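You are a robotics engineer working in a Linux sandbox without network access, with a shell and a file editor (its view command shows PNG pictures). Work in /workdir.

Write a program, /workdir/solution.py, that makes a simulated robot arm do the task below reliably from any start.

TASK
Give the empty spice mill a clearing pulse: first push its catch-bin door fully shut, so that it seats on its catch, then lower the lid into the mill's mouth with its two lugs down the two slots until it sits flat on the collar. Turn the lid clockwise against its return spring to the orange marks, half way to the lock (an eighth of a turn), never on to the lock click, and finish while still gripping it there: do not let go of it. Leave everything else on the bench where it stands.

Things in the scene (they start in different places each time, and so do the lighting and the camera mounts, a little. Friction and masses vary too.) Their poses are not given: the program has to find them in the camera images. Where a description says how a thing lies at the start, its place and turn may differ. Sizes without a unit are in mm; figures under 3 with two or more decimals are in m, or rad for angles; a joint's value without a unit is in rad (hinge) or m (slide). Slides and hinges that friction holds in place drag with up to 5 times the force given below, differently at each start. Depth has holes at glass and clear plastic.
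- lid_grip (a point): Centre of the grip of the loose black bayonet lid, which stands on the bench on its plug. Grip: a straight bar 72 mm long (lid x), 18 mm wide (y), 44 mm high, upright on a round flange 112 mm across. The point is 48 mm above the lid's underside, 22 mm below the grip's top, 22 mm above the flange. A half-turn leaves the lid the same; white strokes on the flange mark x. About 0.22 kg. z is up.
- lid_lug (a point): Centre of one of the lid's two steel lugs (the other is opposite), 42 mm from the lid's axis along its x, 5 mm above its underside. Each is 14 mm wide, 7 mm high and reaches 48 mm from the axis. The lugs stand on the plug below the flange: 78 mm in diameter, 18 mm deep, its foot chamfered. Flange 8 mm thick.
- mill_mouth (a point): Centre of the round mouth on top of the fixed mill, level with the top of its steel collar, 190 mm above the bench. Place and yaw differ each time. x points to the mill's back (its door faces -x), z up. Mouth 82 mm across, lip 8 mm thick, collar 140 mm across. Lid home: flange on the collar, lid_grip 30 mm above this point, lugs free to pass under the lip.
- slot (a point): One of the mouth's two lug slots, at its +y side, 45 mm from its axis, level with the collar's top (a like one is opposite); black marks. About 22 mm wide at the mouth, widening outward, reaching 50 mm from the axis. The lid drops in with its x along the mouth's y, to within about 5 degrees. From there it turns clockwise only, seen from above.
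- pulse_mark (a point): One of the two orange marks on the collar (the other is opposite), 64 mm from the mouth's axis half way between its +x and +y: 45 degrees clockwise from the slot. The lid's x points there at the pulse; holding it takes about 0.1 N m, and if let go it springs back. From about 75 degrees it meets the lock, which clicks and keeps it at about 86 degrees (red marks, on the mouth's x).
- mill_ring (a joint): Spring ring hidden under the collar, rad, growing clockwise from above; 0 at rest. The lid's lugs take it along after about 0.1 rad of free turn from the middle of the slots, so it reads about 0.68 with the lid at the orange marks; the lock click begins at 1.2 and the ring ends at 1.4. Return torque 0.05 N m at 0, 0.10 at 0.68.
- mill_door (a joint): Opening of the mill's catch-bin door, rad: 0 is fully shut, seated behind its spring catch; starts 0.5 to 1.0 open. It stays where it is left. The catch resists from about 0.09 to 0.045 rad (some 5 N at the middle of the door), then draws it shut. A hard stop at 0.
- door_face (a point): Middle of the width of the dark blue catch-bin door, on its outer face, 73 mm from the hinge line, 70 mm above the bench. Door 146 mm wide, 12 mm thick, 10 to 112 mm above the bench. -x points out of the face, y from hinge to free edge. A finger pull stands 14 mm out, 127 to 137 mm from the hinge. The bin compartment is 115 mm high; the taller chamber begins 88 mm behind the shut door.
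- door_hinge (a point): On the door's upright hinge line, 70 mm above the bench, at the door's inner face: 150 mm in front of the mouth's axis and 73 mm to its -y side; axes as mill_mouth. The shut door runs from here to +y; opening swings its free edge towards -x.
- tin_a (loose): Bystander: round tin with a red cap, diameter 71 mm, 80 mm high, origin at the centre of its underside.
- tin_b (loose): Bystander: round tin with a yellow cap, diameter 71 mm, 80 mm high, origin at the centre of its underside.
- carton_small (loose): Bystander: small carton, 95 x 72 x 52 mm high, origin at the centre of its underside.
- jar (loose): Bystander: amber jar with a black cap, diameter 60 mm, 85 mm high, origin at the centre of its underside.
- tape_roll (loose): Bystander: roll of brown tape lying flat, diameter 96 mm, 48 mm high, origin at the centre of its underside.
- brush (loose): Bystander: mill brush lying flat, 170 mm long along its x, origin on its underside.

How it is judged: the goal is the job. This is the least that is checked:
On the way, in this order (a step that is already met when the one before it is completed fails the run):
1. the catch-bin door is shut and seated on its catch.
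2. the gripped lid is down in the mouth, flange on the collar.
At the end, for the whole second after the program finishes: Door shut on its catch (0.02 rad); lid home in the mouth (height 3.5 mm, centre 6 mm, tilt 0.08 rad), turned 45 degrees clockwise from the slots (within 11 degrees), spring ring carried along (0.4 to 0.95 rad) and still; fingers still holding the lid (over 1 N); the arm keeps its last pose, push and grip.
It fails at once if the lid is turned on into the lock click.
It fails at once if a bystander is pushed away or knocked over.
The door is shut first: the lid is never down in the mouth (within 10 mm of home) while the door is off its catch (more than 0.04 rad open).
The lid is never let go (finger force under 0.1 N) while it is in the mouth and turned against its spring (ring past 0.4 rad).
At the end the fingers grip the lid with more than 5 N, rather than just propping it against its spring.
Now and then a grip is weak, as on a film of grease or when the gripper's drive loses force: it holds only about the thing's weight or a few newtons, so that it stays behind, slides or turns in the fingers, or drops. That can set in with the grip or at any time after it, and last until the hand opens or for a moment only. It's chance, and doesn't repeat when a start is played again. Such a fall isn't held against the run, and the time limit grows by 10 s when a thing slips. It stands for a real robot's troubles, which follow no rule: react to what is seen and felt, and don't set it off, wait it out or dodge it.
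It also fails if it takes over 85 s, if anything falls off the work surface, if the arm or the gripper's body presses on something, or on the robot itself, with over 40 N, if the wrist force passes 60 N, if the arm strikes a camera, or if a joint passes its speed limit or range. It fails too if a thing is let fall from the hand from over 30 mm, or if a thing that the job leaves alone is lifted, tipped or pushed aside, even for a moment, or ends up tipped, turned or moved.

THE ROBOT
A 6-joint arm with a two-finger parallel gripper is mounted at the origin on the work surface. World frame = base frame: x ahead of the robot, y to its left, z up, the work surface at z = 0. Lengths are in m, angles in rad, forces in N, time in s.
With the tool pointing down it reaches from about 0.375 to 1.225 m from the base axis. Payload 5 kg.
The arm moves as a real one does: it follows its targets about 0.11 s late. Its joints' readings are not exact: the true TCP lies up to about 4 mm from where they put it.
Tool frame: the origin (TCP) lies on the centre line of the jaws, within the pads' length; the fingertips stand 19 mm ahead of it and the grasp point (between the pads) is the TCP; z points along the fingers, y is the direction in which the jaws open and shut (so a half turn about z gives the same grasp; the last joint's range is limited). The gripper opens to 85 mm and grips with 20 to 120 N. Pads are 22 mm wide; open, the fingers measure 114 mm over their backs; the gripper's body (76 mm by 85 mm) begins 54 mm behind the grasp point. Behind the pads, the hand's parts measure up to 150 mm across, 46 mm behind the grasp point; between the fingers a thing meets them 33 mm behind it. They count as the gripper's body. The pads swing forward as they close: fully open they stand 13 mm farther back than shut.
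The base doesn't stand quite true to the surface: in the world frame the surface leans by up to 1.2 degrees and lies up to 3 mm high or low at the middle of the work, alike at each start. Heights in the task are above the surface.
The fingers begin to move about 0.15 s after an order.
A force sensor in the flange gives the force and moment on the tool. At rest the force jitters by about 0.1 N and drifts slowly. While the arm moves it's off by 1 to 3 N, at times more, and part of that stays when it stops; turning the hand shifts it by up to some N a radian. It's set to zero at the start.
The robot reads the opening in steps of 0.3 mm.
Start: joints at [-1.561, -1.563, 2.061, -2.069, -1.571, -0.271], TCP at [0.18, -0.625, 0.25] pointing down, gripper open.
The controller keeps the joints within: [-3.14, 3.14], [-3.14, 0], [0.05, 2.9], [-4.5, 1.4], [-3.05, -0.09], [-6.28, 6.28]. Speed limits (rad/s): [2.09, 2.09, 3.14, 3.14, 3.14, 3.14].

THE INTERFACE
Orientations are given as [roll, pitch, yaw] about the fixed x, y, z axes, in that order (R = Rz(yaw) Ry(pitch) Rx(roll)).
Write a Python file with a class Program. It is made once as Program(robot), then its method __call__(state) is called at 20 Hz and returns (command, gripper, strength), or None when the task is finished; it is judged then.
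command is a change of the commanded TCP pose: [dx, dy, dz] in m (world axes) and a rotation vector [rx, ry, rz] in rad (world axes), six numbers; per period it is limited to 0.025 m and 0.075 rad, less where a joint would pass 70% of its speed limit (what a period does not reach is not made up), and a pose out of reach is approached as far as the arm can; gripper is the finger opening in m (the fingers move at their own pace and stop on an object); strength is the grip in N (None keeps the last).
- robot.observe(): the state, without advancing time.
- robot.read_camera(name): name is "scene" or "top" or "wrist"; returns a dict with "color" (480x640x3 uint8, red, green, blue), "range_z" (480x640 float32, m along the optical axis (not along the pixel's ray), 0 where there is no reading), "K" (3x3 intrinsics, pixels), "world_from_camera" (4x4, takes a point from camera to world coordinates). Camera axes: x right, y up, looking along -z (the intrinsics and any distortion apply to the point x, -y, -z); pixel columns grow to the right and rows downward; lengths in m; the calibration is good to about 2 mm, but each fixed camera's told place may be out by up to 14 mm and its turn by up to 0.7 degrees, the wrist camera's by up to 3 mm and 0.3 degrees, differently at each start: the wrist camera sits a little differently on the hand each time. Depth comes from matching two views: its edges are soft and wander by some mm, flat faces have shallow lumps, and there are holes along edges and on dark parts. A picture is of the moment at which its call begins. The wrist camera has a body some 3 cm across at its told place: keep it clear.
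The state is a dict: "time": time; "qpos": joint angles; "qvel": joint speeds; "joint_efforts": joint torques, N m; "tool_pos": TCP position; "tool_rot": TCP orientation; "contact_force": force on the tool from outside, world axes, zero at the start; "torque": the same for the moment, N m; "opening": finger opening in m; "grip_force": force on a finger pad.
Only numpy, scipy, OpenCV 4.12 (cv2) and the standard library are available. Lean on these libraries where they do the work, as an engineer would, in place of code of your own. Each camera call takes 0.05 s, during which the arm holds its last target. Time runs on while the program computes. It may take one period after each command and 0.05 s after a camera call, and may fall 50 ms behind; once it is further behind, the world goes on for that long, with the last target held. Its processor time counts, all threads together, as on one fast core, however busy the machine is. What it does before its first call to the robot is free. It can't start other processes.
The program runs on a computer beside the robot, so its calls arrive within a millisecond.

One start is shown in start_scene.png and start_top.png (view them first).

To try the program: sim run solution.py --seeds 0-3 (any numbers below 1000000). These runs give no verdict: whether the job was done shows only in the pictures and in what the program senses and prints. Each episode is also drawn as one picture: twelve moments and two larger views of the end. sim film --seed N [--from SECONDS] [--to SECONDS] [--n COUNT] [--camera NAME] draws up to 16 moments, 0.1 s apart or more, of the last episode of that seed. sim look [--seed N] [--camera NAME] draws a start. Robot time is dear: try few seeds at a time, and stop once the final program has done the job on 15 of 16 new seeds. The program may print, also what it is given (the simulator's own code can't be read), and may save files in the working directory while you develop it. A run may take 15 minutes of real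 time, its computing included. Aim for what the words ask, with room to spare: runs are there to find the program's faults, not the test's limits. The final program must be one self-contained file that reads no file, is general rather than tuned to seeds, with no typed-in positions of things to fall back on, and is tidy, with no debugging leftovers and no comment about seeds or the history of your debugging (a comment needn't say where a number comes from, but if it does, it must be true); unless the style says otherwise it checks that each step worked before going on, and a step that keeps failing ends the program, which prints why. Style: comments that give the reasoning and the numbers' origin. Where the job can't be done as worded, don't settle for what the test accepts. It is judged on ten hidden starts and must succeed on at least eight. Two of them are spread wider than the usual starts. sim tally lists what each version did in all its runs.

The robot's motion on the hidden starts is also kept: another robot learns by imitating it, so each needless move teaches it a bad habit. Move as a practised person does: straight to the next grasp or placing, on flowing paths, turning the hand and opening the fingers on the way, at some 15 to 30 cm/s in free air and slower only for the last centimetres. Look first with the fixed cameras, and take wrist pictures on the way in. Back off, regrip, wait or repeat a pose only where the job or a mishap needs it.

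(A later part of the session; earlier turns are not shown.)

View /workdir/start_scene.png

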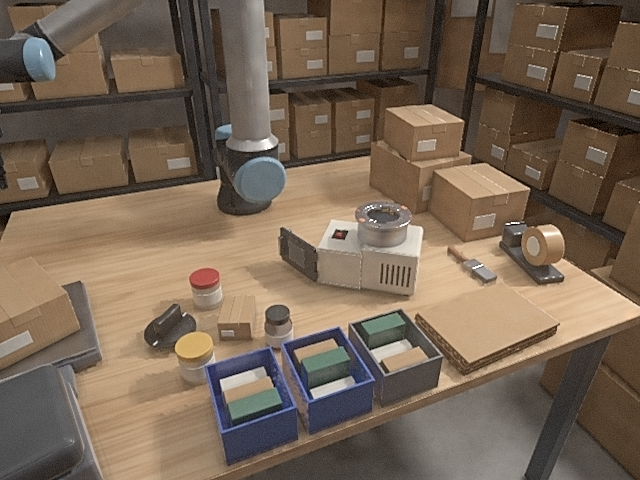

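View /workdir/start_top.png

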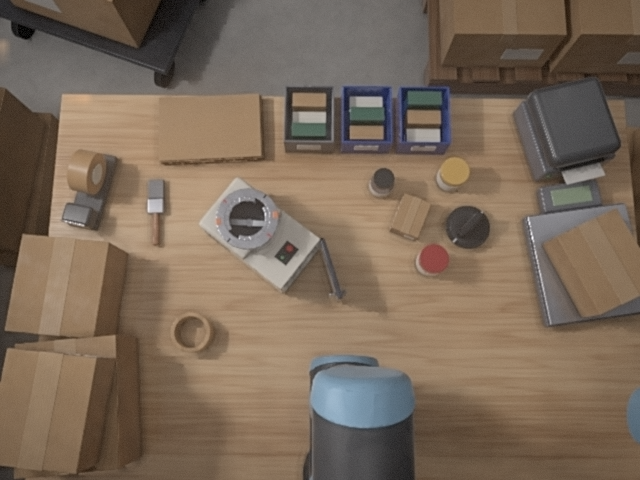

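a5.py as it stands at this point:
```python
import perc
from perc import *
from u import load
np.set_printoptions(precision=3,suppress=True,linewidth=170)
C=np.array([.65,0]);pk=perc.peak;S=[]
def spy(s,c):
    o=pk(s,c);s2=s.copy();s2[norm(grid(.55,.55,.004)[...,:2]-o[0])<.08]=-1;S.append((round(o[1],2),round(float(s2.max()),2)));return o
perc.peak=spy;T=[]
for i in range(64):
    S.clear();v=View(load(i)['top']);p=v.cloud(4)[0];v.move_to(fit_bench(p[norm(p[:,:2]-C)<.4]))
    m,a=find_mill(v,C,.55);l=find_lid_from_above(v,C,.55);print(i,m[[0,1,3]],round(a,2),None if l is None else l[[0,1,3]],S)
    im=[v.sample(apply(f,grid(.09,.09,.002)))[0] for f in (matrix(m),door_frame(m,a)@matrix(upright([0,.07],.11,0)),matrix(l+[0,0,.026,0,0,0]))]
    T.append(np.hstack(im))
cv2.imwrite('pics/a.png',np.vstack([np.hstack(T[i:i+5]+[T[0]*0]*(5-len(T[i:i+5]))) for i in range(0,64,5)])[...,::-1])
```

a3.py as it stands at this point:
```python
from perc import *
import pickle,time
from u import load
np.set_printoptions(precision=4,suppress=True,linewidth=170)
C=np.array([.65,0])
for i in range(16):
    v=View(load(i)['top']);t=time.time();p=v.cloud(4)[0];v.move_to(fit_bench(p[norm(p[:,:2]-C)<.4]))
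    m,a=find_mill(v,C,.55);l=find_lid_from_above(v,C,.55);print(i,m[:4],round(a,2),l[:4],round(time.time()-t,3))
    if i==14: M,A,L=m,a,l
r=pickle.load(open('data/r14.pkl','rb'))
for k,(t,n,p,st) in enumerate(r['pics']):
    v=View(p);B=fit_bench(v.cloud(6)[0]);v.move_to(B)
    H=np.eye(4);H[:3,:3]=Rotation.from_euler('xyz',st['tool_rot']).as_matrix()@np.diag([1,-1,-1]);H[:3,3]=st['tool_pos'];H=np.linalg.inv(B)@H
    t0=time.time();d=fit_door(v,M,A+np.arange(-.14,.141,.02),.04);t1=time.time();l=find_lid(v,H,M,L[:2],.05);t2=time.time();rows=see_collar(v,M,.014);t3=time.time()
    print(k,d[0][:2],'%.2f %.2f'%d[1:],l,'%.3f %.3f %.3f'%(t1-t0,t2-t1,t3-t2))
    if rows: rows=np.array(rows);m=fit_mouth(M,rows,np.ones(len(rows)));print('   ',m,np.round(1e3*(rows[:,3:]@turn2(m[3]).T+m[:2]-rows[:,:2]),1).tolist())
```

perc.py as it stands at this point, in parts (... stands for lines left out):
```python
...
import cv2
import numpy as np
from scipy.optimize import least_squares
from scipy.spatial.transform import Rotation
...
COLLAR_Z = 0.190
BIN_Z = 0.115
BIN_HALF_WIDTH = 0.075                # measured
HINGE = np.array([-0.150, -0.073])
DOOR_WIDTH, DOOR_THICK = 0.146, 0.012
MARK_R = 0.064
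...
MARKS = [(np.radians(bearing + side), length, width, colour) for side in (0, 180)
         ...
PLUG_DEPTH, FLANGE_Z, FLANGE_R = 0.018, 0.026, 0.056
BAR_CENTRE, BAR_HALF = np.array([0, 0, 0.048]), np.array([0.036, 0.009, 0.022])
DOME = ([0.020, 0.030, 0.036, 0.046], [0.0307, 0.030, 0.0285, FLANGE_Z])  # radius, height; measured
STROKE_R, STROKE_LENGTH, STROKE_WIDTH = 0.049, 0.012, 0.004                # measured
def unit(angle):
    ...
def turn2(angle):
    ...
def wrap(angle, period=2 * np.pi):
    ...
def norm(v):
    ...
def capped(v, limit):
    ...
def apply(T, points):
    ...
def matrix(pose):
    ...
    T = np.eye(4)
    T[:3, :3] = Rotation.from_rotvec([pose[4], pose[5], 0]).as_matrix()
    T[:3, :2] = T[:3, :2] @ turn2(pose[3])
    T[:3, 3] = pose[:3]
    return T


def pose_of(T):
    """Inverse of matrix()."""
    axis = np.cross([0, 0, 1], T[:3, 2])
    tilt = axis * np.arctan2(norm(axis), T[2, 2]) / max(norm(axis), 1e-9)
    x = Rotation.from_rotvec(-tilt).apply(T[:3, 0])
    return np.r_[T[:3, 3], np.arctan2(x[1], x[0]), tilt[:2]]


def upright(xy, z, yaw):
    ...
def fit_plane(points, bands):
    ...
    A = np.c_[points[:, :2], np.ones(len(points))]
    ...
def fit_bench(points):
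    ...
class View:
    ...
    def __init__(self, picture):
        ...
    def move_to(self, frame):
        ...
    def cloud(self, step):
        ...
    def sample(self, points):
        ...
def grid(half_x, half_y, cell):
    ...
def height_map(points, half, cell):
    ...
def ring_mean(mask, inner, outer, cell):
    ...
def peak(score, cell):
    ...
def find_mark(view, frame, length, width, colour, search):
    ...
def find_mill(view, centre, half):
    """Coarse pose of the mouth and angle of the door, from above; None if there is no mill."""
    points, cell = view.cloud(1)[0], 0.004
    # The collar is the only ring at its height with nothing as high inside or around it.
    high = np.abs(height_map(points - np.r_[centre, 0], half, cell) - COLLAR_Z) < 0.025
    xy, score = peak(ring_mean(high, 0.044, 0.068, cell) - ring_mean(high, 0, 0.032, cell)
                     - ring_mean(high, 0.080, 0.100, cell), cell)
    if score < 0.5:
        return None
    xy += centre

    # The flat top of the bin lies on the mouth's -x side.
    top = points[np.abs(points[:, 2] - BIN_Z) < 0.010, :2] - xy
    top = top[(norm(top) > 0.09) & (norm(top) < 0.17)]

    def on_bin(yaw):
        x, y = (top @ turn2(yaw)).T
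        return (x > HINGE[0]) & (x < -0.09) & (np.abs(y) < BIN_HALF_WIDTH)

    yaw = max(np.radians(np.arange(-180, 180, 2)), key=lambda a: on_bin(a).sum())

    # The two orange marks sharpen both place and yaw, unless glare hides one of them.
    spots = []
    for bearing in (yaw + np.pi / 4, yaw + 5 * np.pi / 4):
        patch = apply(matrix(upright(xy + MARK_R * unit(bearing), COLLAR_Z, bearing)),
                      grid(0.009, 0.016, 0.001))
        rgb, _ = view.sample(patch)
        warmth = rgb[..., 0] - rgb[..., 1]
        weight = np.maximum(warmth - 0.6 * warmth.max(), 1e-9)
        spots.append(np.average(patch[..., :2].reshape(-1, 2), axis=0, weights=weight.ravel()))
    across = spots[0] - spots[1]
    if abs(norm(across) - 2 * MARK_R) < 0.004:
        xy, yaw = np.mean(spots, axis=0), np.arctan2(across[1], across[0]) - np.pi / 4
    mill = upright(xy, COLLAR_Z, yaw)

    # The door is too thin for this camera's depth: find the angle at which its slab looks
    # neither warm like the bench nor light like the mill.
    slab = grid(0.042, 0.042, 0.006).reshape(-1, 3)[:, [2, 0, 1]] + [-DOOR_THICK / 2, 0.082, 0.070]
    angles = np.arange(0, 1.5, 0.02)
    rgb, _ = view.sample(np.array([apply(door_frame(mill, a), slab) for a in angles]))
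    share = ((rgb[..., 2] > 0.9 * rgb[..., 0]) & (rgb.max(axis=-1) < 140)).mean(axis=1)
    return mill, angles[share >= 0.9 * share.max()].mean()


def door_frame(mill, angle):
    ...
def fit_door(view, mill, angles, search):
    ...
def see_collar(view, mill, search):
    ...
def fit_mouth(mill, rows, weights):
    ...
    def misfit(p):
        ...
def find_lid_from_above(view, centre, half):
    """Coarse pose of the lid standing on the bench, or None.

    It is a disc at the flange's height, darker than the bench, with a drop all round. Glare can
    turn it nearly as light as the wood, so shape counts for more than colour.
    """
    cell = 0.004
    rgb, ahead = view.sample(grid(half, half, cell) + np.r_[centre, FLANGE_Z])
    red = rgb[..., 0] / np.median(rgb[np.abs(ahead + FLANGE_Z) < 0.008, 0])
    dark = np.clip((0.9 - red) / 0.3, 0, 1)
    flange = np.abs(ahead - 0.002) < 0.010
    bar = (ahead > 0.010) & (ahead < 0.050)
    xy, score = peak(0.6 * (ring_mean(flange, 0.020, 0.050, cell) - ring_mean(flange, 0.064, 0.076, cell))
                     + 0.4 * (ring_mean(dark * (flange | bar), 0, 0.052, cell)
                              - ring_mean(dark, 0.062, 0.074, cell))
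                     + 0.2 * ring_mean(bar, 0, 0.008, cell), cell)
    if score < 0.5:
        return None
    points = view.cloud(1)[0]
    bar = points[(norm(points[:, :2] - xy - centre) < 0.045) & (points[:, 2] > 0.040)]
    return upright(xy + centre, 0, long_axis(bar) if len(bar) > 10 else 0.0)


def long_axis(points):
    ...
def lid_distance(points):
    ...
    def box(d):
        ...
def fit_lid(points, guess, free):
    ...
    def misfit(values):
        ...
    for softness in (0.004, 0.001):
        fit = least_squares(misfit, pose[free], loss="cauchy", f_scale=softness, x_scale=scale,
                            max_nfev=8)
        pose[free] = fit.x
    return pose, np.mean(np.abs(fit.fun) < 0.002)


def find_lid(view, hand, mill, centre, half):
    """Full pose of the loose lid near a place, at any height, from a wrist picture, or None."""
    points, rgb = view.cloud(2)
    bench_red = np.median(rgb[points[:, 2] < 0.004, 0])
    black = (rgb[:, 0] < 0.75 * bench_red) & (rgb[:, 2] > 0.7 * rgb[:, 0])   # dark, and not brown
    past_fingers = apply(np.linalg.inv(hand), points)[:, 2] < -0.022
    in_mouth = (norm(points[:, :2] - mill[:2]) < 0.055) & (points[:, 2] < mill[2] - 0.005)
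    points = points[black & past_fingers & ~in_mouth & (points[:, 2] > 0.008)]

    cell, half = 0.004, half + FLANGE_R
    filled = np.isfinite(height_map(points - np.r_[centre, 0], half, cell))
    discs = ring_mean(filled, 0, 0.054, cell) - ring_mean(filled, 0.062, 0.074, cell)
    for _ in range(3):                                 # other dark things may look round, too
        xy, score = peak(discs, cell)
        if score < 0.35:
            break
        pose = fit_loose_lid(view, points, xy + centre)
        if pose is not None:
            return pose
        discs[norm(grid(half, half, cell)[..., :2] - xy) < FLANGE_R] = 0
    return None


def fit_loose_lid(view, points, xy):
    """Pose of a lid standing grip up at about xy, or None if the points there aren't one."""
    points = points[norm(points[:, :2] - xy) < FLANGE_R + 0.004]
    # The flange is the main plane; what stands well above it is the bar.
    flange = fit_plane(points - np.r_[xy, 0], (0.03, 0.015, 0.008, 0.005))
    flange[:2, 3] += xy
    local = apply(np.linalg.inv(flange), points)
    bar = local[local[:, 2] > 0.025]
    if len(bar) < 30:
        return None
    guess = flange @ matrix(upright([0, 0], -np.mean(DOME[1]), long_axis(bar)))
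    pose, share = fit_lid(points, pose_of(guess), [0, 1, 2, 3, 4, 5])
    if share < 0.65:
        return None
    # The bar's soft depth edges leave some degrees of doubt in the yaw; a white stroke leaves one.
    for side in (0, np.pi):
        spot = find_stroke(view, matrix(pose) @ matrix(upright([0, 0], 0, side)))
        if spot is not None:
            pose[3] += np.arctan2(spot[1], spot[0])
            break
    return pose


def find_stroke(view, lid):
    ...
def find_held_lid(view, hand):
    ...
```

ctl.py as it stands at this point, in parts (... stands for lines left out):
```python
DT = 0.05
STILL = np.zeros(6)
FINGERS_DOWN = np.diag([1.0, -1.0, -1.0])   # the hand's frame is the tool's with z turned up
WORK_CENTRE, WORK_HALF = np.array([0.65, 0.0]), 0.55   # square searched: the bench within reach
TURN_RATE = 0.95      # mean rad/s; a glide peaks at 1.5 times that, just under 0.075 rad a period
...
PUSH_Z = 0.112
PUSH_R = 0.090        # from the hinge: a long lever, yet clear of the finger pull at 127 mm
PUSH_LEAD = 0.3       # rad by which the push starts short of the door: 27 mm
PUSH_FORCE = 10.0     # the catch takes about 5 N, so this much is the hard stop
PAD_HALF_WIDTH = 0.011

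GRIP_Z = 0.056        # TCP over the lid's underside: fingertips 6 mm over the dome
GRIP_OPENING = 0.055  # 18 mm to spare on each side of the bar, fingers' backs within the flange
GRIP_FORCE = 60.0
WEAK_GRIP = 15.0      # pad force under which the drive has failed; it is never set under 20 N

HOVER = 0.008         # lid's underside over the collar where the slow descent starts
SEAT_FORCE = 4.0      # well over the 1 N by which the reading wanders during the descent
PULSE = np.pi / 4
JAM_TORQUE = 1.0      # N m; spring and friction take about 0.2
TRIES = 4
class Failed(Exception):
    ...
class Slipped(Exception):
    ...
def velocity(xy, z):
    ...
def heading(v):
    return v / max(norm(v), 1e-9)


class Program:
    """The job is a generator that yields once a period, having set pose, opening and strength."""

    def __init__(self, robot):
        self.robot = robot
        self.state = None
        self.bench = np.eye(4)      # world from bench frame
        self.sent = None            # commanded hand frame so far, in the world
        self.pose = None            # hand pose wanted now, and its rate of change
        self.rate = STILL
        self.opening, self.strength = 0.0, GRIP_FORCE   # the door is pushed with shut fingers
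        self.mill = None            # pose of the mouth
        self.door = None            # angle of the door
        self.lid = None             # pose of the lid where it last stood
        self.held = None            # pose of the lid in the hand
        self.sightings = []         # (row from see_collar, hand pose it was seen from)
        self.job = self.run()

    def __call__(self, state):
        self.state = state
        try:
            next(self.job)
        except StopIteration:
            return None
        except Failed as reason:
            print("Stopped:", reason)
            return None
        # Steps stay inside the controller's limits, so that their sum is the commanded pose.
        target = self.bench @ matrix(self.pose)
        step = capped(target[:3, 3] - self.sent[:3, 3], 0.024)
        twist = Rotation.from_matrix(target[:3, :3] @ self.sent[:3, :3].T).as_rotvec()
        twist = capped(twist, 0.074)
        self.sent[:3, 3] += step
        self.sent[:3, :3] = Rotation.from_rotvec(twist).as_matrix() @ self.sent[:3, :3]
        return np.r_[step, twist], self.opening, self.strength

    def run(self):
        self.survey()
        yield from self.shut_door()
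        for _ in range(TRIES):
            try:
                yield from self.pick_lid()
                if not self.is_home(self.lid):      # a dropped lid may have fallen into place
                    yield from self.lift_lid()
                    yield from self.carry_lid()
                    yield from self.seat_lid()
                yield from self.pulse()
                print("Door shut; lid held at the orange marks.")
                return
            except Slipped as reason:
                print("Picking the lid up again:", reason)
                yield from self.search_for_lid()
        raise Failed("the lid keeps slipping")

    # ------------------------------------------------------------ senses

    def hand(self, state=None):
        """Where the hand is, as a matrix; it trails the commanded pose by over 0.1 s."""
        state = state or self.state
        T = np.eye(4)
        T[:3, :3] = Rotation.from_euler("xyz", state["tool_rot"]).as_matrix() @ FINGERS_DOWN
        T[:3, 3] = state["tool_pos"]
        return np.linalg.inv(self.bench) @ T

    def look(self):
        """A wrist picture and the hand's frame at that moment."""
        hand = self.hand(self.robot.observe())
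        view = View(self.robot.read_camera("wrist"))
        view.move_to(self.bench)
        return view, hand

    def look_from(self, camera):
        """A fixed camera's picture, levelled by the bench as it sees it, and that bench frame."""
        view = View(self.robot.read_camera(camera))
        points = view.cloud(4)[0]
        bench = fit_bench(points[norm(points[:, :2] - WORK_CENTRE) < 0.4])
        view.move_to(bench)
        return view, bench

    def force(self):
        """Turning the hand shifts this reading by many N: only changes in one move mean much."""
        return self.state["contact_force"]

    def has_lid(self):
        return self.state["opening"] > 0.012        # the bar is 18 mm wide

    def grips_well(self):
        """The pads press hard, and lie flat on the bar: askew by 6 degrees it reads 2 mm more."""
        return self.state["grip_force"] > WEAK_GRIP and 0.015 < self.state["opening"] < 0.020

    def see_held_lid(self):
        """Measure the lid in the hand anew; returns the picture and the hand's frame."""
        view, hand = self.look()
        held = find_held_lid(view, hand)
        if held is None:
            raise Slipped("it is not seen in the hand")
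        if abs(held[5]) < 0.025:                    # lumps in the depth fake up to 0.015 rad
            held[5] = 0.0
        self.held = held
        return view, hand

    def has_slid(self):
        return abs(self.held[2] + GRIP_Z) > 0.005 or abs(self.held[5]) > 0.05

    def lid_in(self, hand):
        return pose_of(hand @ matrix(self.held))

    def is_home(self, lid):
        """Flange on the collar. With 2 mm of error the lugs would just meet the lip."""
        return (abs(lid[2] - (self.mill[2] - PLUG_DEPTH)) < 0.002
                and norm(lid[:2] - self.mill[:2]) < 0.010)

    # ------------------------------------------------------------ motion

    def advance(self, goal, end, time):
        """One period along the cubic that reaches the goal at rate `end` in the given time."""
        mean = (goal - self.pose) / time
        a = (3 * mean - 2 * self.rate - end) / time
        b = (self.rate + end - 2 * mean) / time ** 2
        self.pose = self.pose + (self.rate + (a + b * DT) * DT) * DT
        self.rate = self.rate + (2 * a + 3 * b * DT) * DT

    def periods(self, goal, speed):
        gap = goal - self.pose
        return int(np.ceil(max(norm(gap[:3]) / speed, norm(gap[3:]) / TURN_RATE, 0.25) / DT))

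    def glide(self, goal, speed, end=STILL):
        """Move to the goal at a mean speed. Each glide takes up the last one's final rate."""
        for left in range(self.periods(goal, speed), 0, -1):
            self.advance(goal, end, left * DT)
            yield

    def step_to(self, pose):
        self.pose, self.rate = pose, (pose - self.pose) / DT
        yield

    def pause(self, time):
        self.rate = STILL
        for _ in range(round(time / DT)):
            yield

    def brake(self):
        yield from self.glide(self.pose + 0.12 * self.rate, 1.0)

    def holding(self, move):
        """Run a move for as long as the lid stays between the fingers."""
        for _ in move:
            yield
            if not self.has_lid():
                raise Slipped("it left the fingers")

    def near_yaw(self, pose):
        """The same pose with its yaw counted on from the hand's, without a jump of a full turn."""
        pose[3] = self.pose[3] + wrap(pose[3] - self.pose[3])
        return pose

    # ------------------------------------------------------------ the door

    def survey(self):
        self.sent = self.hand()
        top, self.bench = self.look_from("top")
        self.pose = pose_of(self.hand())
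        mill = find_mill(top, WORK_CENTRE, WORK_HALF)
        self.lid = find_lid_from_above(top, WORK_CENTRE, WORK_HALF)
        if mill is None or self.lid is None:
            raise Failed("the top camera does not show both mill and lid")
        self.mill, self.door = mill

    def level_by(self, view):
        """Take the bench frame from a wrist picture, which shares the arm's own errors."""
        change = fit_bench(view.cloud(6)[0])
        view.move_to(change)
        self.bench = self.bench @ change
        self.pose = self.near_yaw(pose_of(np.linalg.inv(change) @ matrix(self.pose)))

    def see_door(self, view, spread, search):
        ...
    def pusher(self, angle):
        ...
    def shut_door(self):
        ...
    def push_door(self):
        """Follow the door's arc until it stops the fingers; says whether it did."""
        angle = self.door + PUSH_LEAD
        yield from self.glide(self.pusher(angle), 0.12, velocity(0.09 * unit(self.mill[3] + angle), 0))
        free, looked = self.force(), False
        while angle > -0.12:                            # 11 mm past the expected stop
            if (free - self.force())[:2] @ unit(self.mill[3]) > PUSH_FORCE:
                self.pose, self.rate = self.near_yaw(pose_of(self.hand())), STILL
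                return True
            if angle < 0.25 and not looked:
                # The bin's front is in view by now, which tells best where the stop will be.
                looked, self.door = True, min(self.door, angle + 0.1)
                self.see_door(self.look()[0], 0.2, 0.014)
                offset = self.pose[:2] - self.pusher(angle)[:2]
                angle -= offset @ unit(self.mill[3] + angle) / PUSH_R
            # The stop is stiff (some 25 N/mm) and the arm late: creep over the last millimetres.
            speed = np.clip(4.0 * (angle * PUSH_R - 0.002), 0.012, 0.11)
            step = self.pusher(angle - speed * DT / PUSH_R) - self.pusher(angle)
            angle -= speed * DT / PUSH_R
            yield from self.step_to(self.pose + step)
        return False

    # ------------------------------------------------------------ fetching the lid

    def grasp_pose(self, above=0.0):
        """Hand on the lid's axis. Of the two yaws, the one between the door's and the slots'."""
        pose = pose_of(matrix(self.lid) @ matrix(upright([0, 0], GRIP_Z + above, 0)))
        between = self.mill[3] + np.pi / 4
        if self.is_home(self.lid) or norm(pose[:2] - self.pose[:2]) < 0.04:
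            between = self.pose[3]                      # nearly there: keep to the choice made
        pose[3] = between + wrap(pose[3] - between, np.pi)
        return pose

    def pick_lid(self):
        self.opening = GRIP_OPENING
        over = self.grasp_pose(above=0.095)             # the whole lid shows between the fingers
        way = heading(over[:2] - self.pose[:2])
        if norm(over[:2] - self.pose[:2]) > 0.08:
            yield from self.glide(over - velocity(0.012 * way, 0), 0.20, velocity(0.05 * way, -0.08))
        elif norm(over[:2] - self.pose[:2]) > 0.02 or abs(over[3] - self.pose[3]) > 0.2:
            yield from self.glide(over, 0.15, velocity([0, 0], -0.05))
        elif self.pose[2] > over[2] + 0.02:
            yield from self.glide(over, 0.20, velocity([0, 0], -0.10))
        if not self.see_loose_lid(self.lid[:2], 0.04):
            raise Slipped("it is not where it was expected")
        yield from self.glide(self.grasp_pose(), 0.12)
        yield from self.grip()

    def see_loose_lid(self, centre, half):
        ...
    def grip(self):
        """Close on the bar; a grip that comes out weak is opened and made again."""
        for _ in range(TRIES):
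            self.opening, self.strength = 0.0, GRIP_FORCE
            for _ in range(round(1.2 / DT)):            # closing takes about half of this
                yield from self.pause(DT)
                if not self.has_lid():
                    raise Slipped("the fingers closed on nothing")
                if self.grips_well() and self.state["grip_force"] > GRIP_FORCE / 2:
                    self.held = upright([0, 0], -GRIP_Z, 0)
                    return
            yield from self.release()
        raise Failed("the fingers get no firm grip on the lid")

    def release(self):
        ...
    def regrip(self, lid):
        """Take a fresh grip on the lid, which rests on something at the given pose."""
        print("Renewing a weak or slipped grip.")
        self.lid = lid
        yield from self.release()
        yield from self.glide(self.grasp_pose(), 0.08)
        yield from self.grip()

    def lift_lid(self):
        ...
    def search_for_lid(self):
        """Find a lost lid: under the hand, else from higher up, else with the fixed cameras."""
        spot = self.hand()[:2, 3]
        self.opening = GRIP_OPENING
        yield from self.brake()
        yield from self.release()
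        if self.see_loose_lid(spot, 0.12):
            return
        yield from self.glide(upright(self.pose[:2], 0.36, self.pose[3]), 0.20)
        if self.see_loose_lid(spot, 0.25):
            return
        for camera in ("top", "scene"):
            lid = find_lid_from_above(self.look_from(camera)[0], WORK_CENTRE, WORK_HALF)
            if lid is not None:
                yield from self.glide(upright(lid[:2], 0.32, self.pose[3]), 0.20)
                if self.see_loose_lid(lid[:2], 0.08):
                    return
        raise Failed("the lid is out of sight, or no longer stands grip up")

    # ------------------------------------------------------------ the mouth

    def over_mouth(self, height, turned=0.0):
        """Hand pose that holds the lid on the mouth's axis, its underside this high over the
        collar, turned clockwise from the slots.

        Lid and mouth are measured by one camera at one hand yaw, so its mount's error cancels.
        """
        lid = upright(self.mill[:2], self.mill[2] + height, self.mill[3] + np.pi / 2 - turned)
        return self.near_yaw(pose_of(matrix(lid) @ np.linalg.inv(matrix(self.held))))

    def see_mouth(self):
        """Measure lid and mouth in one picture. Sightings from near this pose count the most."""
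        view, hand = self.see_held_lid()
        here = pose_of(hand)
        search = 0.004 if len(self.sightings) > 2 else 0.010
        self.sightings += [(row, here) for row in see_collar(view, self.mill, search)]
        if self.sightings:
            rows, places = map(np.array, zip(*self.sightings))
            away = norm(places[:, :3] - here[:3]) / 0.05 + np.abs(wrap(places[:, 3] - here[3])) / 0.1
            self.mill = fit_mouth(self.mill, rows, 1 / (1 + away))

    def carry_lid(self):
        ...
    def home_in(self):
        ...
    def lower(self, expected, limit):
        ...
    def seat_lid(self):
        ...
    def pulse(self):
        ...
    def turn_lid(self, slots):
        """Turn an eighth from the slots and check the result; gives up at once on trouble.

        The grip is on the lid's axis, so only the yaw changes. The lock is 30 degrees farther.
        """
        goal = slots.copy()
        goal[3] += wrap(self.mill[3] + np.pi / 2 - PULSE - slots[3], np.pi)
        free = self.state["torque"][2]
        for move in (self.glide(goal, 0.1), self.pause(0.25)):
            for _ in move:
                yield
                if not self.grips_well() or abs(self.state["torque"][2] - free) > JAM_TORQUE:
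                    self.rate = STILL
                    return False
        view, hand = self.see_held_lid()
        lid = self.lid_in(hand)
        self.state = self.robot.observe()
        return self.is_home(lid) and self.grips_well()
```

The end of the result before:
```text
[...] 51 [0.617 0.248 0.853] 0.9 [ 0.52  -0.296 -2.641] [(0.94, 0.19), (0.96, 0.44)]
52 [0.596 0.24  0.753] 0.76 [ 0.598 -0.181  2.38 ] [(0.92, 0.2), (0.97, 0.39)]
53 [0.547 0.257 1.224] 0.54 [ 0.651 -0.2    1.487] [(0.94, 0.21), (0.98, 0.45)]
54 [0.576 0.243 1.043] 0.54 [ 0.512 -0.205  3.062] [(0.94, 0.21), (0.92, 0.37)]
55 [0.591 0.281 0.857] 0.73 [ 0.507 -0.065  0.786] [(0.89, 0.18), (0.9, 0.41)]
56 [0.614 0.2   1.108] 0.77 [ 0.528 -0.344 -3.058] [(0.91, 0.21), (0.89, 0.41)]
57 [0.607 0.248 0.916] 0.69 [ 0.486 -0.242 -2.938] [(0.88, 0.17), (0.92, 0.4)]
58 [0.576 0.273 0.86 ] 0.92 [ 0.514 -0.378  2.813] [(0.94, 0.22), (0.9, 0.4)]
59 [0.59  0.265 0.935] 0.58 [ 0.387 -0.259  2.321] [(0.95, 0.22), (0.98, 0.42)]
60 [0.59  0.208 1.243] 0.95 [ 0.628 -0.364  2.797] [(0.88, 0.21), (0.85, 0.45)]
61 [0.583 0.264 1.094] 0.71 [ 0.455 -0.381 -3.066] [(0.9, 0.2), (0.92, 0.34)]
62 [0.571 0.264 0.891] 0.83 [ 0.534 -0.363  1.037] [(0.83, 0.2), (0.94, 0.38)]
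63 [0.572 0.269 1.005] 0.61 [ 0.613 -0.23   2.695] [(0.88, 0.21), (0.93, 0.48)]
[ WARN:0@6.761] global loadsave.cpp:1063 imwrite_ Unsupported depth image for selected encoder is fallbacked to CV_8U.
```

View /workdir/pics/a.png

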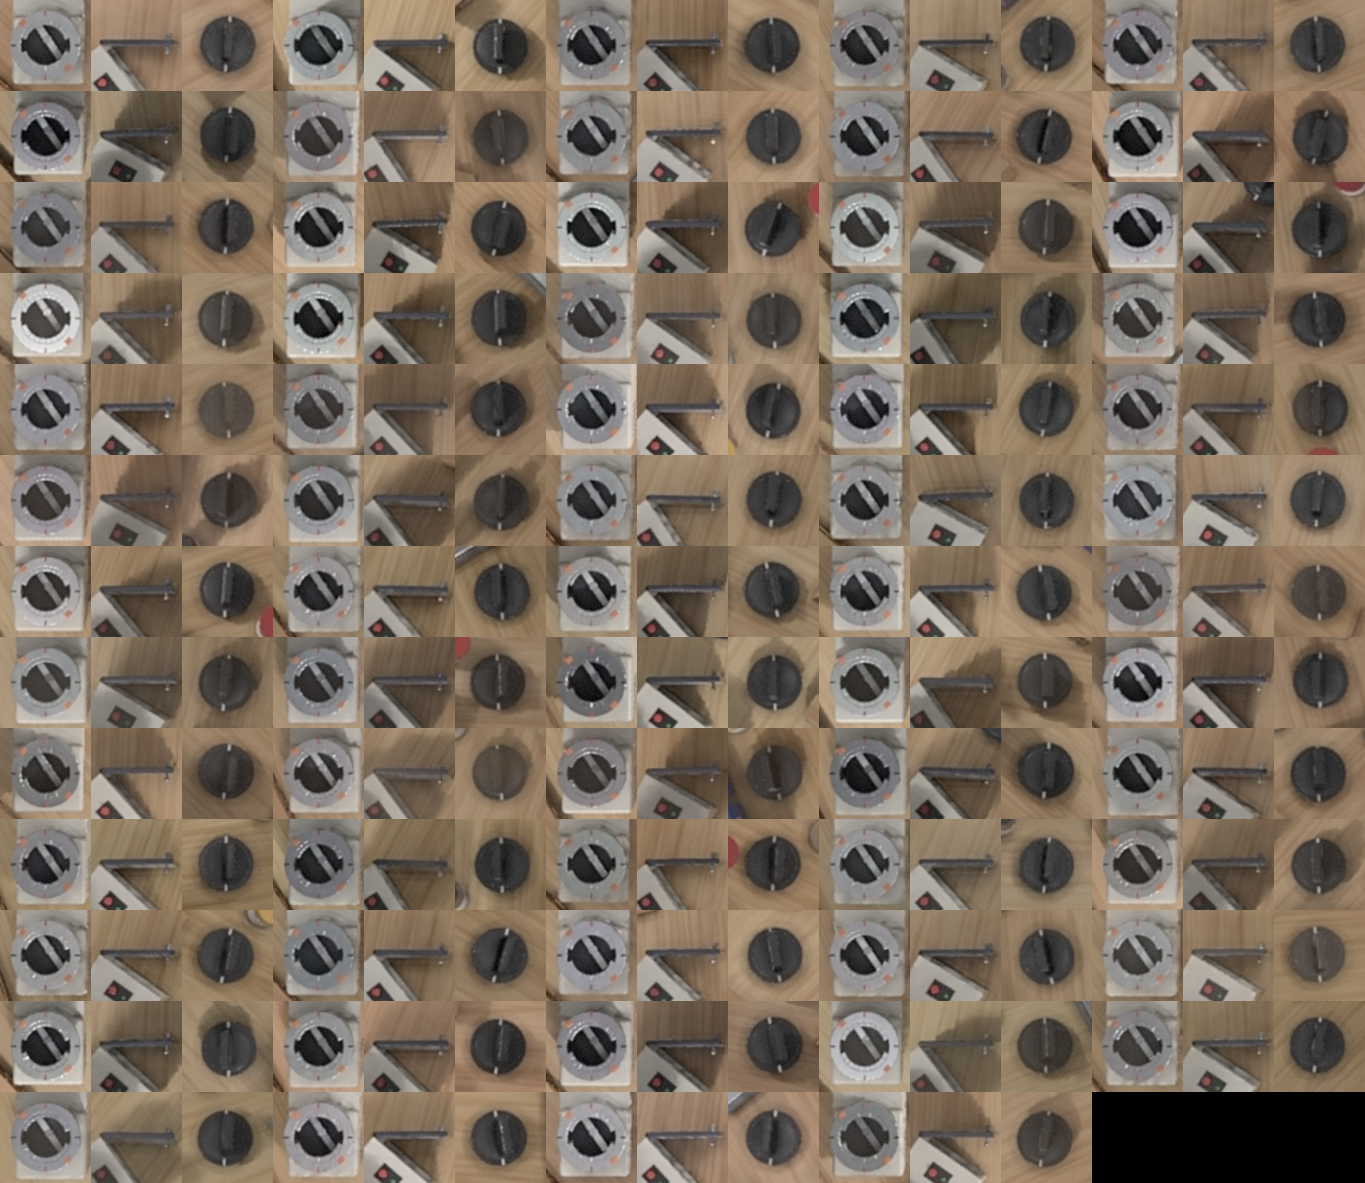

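```bash
cd /workdir; python3 - <<'E'
import pickle,numpy as np,cv2
from perc import *
im=np.full((640,1400,3),255,'u1')
for k,i in enumerate((4,8,13,14)):
    r=pickle.load(open(f'data/r{i}.pkl','rb'));L=r['log']
    P=np.array([l[3][:3,3] for l in L]);t=np.array([l[1]['time'] for l in L]);v=np.linalg.norm(np.diff(P,axis=0),axis=1)/np.diff(t)
    y=np.unwrap([np.arctan2(l[3][1,0],l[3][0,0]) for l in L])
    for s,c in ((v/.4,(255,0,0)),(P[1:,2]/.4,(0,150,0)),(abs(np.diff(y))/np.diff(t)/2,(0,0,255))):
        cv2.polylines(im,[np.int32(np.c_[t[1:]*80,k*160+155-s*150])],False,c,1,cv2.LINE_AA)
cv2.imwrite('pics/b.png',im)
for i in range(1,15):
    r=pickle.load(open(f'data/r{i}.pkl','rb'));L=r['log'];p=[l for l in L if 'push_door/step' in l[0]]
    print(i,len(p),(apply(np.linalg.inv(door_frame(r['mill'],0)),p[-1][3][:3,3])*1e3).round(1),sum(np.linalg.norm(a[2][:2]-b[2][:2])<.0007 for a,b in zip(p,p[1:])))
E
```

View /workdir/pics/b.png

```text
1 34 [-21.   91.9 112. ] 14
2 37 [-24.3  88.7 112. ] 15
3 29 [-23.4  84.4 112. ] 11
4 31 [-22.9  84.7 112. ] 9
5 25 [-24.8  82.5 112. ] 7
6 35 [-24.1  82.3 112. ] 10
7 31 [-22.2  87.9 112. ] 11
8 36 [-22.8  86.6 112. ] 12
9 32 [-25.4  82.9 112. ] 9
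10 35 [-21.6  90.1 112. ] 14
11 30 [-24.8  83.7 112. ] 11
12 31 [-23.1  87.2 112. ] 11
13 30 [-25.2  86.  112. ] 12
14 35 [-24.3  85.2 112. ] 13
```

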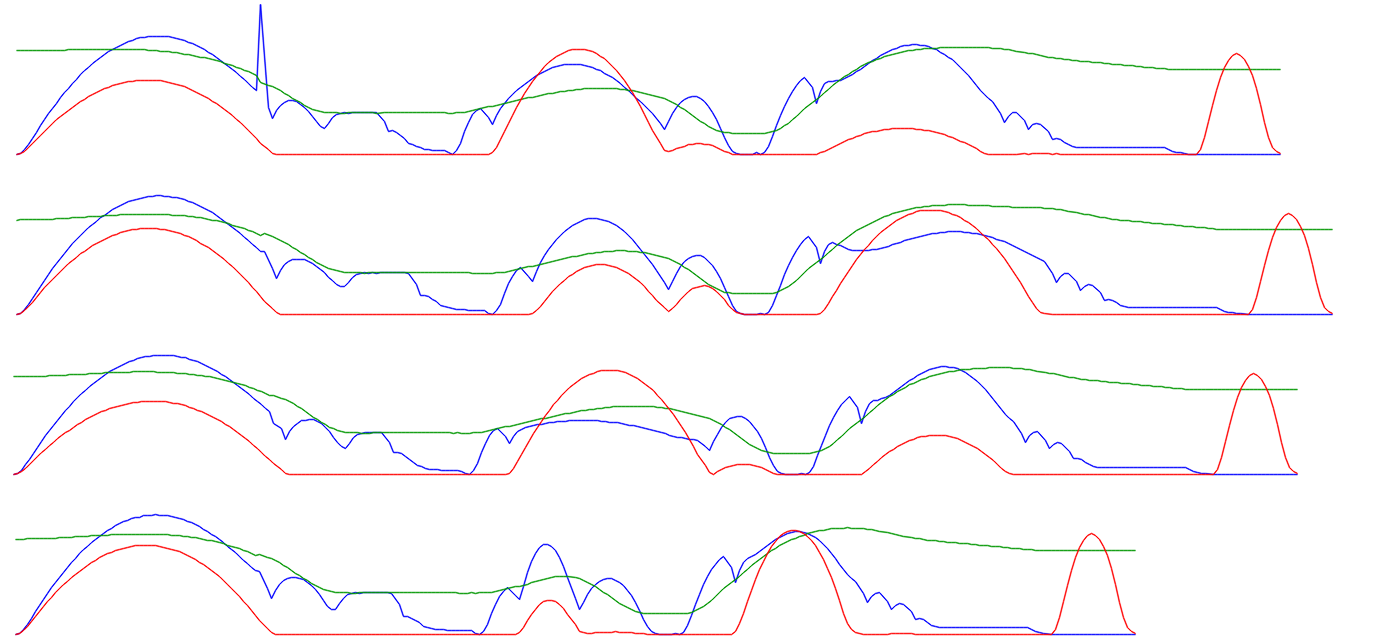

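```bash
cd /workdir; python3 - <<'E'
def rep(s,a,b):
    assert s.count(a)==1,a
    return s.replace(a,b)
s=open('perc.py').read()
s=rep(s,'''    if score < 0.5:
        return None
    points = view.cloud(1)[0]
    bar = points[(norm(points[:, :2] - xy - centre) < 0.045) & (points[:, 2] > 0.040)]
    return upright(xy + centre, 0, long_axis(bar) if len(bar) > 10 else 0.0)
''','''    if score < 0.55:
        return None
    xy += centre

    # The yaw at which both white strokes are met; in blue, the wood around them is dark.
    patch = grid(0.004, 0.003, 0.001).reshape(-1, 3) + [STROKE_R - 0.002, 0, FLANGE_Z]
    yaws = np.radians(np.arange(0, 360, 2))
    rgb, _ = view.sample(np.array([apply(matrix(upright(xy, 0, a)), patch) for a in yaws]))
    blue = rgb[..., 2].mean(axis=1).reshape(2, -1).sum(axis=0)
    return upright(xy, 0, yaws[np.argmax(blue)])
''')
a=s.index("def find_lid(view");b=s.index("def fit_loose_lid")
s=s[:a]+'''def find_lid(view, hand, mill, centre, half):
    """Full pose of the loose lid near a place, at any height, from a wrist picture, or None."""
    points, rgb = view.cloud(2)
    past_fingers = apply(np.linalg.inv(hand), points)[:, 2] < -0.022
    in_mouth = (norm(points[:, :2] - mill[:2]) < 0.055) & (points[:, 2] < mill[2] - 0.005)
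    raised = past_fingers & ~in_mouth & (points[:, 2] > 0.008)
    bench_red = np.median(rgb[points[:, 2] < 0.004, 0])
    black = (rgb[:, 0] < 0.75 * bench_red) & (rgb[:, 2] > 0.65 * rgb[:, 0])   # dark, and not brown

    cell, half = 0.004, half + FLANGE_R
    # Standing free, the lid shows by its shape in any light. On or against something, it takes
    # its colour to tell it from that thing.
    for chosen in (points[raised], points[raised & black]):
        filled = np.isfinite(height_map(chosen - np.r_[centre, 0], half, cell))
        discs = ring_mean(filled, 0, 0.054, cell) - ring_mean(filled, 0.062, 0.074, cell)
        for _ in range(3):                             # other things may look round, too
            xy, score = peak(discs, cell)
            if score < 0.35:
                break
            pose = fit_loose_lid(view, chosen, xy + centre)
            if pose is not None:
                return pose
            discs[norm(grid(half, half, cell)[..., :2] - xy) < FLANGE_R] = 0
    return None


'''+s[b:]
s=rep(s,'''    if share < 0.65:
        return None
''','''    bar_fits = np.abs(lid_distance(apply(np.linalg.inv(matrix(pose)) @ flange, bar))) < 0.003
    if share < 0.65 or bar_fits.mean() < 0.6:
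        return None
''')
open('perc.py','w').write(s)

s=open('ctl.py').read()
s=rep(s,"4.0 * (angle * PUSH_R - 0.002), 0.012","4.0 * angle * PUSH_R, 0.012")
s=rep(s,'''        if held is None:
            raise Slipped("it is not seen in the hand")
        if abs(held[5]) < 0.025:                    # lumps in the depth fake up to 0.015 rad
            held[5] = 0.0
        self.held = held
        return view, hand
''','''        if held is not None:                        # a lost lid is told by the opening
            if abs(held[5]) < 0.025:                # so little pitch is only lumps in the depth
                held[5] = 0.0
            self.held = held
        return view, hand
''')
s=rep(s,'''        """Flange on the collar. With 2 mm of error the lugs would just meet the lip."""
        return (abs(lid[2] - (self.mill[2] - PLUG_DEPTH)) < 0.002
                and norm(lid[:2] - self.mill[:2]) < 0.010)
''','''        """Flange on the collar, as near as the camera can tell; a caught lug is 16 mm higher."""
        gap = lid[2] + PLUG_DEPTH - self.mill[2]
        return -0.005 < gap < 0.0025 and norm(lid[:2] - self.mill[:2]) < 0.010
''')
s=rep(s,'''        """Run a move for as long as the lid stays between the fingers."""
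        for _ in move:
            yield
            if not self.has_lid():
                raise Slipped("it left the fingers")
''','''        """Run a move while the lid stays between the fingers; tighten a grip that gives way."""
        for _ in move:
            yield
            if not self.has_lid():
                raise Slipped("it left the fingers")
            if self.has_slid() or not self.grips_well():
                self.strength = TIGHT_GRIP
''')
s=rep(s,"GRIP_FORCE = 60.0\n","GRIP_FORCE, TIGHT_GRIP = 60.0, 120.0   # the middle of the gripper's range, and its top\n")
s=rep(s,'''                if self.grips_well() and self.state["grip_force"] > GRIP_FORCE / 2:''','''                if self.grips_well():''')
s=rep(s,'''        """Hand on the lid's axis. Of the two yaws, the one between the door's and the slots'."""
        pose = pose_of(matrix(self.lid) @ matrix(upright([0, 0], GRIP_Z + above, 0)))
        between = self.mill[3] + np.pi / 4
        if self.is_home(self.lid) or norm(pose[:2] - self.pose[:2]) < 0.04:
            between = self.pose[3]                      # nearly there: keep to the choice made
        pose[3] = between + wrap(pose[3] - between, np.pi)
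        return pose

    def pick_lid(self):
        self.opening = GRIP_OPENING
        over = self.grasp_pose(above=0.095)             # the whole lid shows between the fingers
        way = heading(over[:2] - self.pose[:2])
        if norm(over[:2] - self.pose[:2]) > 0.08:
            yield from self.glide(over - velocity(0.012 * way, 0), 0.20, velocity(0.05 * way, -0.08))
        elif norm(over[:2] - self.pose[:2]) > 0.02 or abs(over[3] - self.pose[3]) > 0.2:
            yield from self.glide(over, 0.15, velocity([0, 0], -0.05))
        elif self.pose[2] > over[2] + 0.02:
            yield from self.glide(over, 0.20, velocity([0, 0], -0.10))
        if not self.see_loose_lid(self.lid[:2], 0.04):
            raise Slipped("it is not where it was expected")
        yield from self.glide(self.grasp_pose(), 0.12)
        yield from self.grip()
''','''        """Hand on the lid's axis; of the two yaws that fit the bar, the nearer to the one given."""
        pose = pose_of(matrix(self.lid) @ matrix(upright([0, 0], GRIP_Z + above, 0)))
        pose[3] = yaw + wrap(pose[3] - yaw, np.pi)
        return pose

    def pick_lid(self):
        self.opening = GRIP_OPENING
        yaw = self.mill[3] + np.pi / 4                  # half way from the door's yaw to the slots'
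        x, y = away = self.lid[:2] - self.mill[:2]
        if norm(away) < 0.17 and self.lid[2] < BIN_Z + 0.03:
            yaw += wrap(np.arctan2(y, x) - yaw)         # dropped by the collar: camera outwards
        over = self.grasp_pose(yaw, above=0.095)        # the whole lid shows between the fingers
        gap = over - self.pose
        if gap[2] < -0.05 and norm(gap[:2]) > 0.03:
            # From a search's height: across first, since the mill may stand in between.
            level = np.r_[over[:2], self.pose[2] - 0.02, over[3:]]
            yield from self.glide(level, 0.20, velocity([0, 0], -0.10))
            gap = over - self.pose
        if norm(gap[:3]) > 0.03 or abs(gap[3]) > 0.2:
            lead = capped(0.2 * gap[:2], 0.012)         # round the corner into the descent
            yield from self.glide(over - velocity(lead, 0), 0.20, velocity(4 * lead, -0.10))
        if not self.see_loose_lid(self.lid[:2], 0.04):
            raise Slipped("it is not where it was expected")
        yield from self.glide(self.grasp_pose(over[3]), 0.12)
        yield from self.grip()
''')
s=rep(s,"def grasp_pose(self, above=0.0)","def grasp_pose(self, yaw, above=0.0)")
s=rep(s,"self.glide(self.grasp_pose(), 0.08)","self.glide(self.grasp_pose(self.pose[3]), 0.08)")
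s=rep(s,'''        for camera in ("top", "scene"):
            lid = find_lid_from_above(self.look_from(camera)[0], WORK_CENTRE, WORK_HALF)
            if lid is not None:
                yield from self.glide(upright(lid[:2], 0.32, self.pose[3]), 0.20)
                if self.see_loose_lid(lid[:2], 0.08):
                    return
        raise''','''        lid = find_lid_from_above(self.look_from_top()[0], WORK_CENTRE, WORK_HALF)
        if lid is not None and norm(lid[:2] - spot) < 0.45:
            yield from self.glide(upright(lid[:2], 0.32, self.pose[3]), 0.20)
            if self.see_loose_lid(lid[:2], 0.08):
                return
        raise''')
s=rep(s,"else with the fixed cameras","else with the top camera")
s=rep(s,'''    def look_from(self, camera):
        """A fixed camera's picture, levelled by the bench as it sees it, and that bench frame."""
        view = View(self.robot.read_camera(camera))''','''    def look_from_top(self):
        """The top camera's picture, levelled by the bench as it sees it, and that bench frame."""
        view = View(self.robot.read_camera("top"))''')
s=rep(s,'self.look_from("top")','self.look_from_top()')
s=rep(s,'''    def over_mouth(self, height, turned=0.0):
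        """Hand pose that holds the lid on the mouth's axis, its underside this high over the
        collar, turned clockwise from the slots.

        Lid and mouth are measured by one camera at one hand yaw, so its mount's error cancels.
        """
        lid = upright(self.mill[:2], self.mill[2] + height, self.mill[3] + np.pi / 2 - turned)
        return self.near_yaw(pose_of(matrix(lid) @ np.linalg.inv(matrix(self.held))))
''','''    def over_mouth(self, height):
        """Hand pose that holds the lugs over the slots, the lid's underside at this height over
        the collar.

        Lid and mouth are measured by one camera at one hand yaw, so its mount's error cancels.
        """
        lid = upright(self.mill[:2], self.mill[2] + height, self.mill[3] + np.pi / 2)
        return pose_of(matrix(lid) @ np.linalg.inv(matrix(self.held)), near=lid[3])
''')
a=s.index("    def near_yaw");b=s.index("    # ------------------------------------------------------------ the door")
s=s[:a]+s[b:]
s=rep(s,"self.near_yaw(pose_of(np.linalg.inv(change) @ matrix(self.pose)))","pose_of(np.linalg.inv(change) @ matrix(self.pose), near=self.pose[3])")
s=rep(s,"self.near_yaw(pose_of(self.hand())), STILL","pose_of(self.hand(), near=self.pose[3]), STILL")
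s=rep(s,'''        view, hand = self.see_held_lid()
        lid = self.lid_in(hand)
        self.state = self.robot.observe()
        return self.is_home(lid) and self.grips_well()
''','''        view, hand = self.see_held_lid()
        # The white stroke should point at the orange mark: 5 mm aside is 6 degrees. If glare
        # hides it, pads that lie flat on the bar have shown that it came round with the hand.
        wanted = upright(self.mill[:2], self.mill[2] - PLUG_DEPTH, goal[3])
        stroke = find_stroke(view, matrix(wanted))
        on_mark = stroke is None or abs(stroke[1]) < 0.005
        self.state = self.robot.observe()
        return on_mark and self.is_home(self.lid_in(hand)) and self.grips_well()
''')
open('ctl.py','w').write(s)
s=open('perc.py').read()
s=rep(s,'''def pose_of(T):
    """Inverse of matrix()."""''','''def pose_of(T, near=0.0):
    """Inverse of matrix(), with the yaw counted within half a turn of `near`."""''')
s=rep(s,"np.arctan2(x[1], x[0]), tilt[:2]]","near + wrap(np.arctan2(x[1], x[0]) - near), tilt[:2]]")
open('perc.py','w').write(s)
E
python3 a5.py | awk 'NR<=15' | cut -c1-70; OMP_NUM_THREADS=1 python3 a3.py | tail -n +17 | grep -v '^   ' | cut -c30-
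```

View /workdir/pics/a.png

```text
0 [0.605 0.232 0.747] 0.91 [ 0.45  -0.134  2.548] [(0.88, 0.19), (1.02
1 [0.575 0.308 1.225] 0.65 [ 0.531 -0.1    2.269] [(0.95, 0.13), (0.87
2 [0.581 0.236 0.796] 0.79 [ 0.619 -0.081  0.559] [(0.94, 0.19), (0.97
3 [0.555 0.217 1.042] 0.54 [ 0.676 -0.155  2.374] [(0.9, 0.19), (0.99,
4 [0.61  0.252 0.78 ] 0.8 [ 0.547 -0.273  2.758] [(0.89, 0.19), (0.96,
5 [0.605 0.272 0.883] 0.5 [ 0.502 -0.267  0.628] [(0.9, 0.17), (0.86, 
6 [0.583 0.231 0.944] 0.99 [ 0.478 -0.258  1.466] [(0.9, 0.25), (0.9, 
7 [0.595 0.28  0.869] 0.63 [ 0.618 -0.107  2.304] [(0.91, 0.21), (1.03
8 [0.575 0.28  1.139] 0.95 [ 0.546 -0.236  0.244] [(0.93, 0.21), (0.91
9 [0.628 0.237 1.134] 0.87 [ 0.465 -0.109  0.803] [(0.92, 0.21), (0.85
10 [0.617 0.23  0.814] 0.76 [ 0.619 -0.178  0.593] [(0.91, 0.18), (0.9
11 [0.542 0.249 0.765] 0.54 [ 0.357 -0.255  0.559] [(0.91, 0.23), (0.8
12 [0.572 0.297 0.831] 0.67 [ 0.549 -0.131  1.117] [(0.92, 0.19), (0.8
13 [0.627 0.288 0.878] 0.51 [ 0.534 -0.156  3.107] [(0.91, 0.2), (0.9,
14 [0.604 0.251 1.187] 0.83 [ 0.535 -0.082  1.431] [(0.91, 0.16), (0.8
[ WARN:0@6.167] global loadsave.cpp:1063 imwrite_ Unsupported depth image for selected encoder is fallbacked to CV_8U.
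Traceback (most recent call last):
  File "/workdir/a3.py", line 11, in <module>
    for k,(t,n,p,st) in enumerate(r['pics']):
          ^^^^^^^^^^
ValueError: too many values to unpack (expected 4)
```

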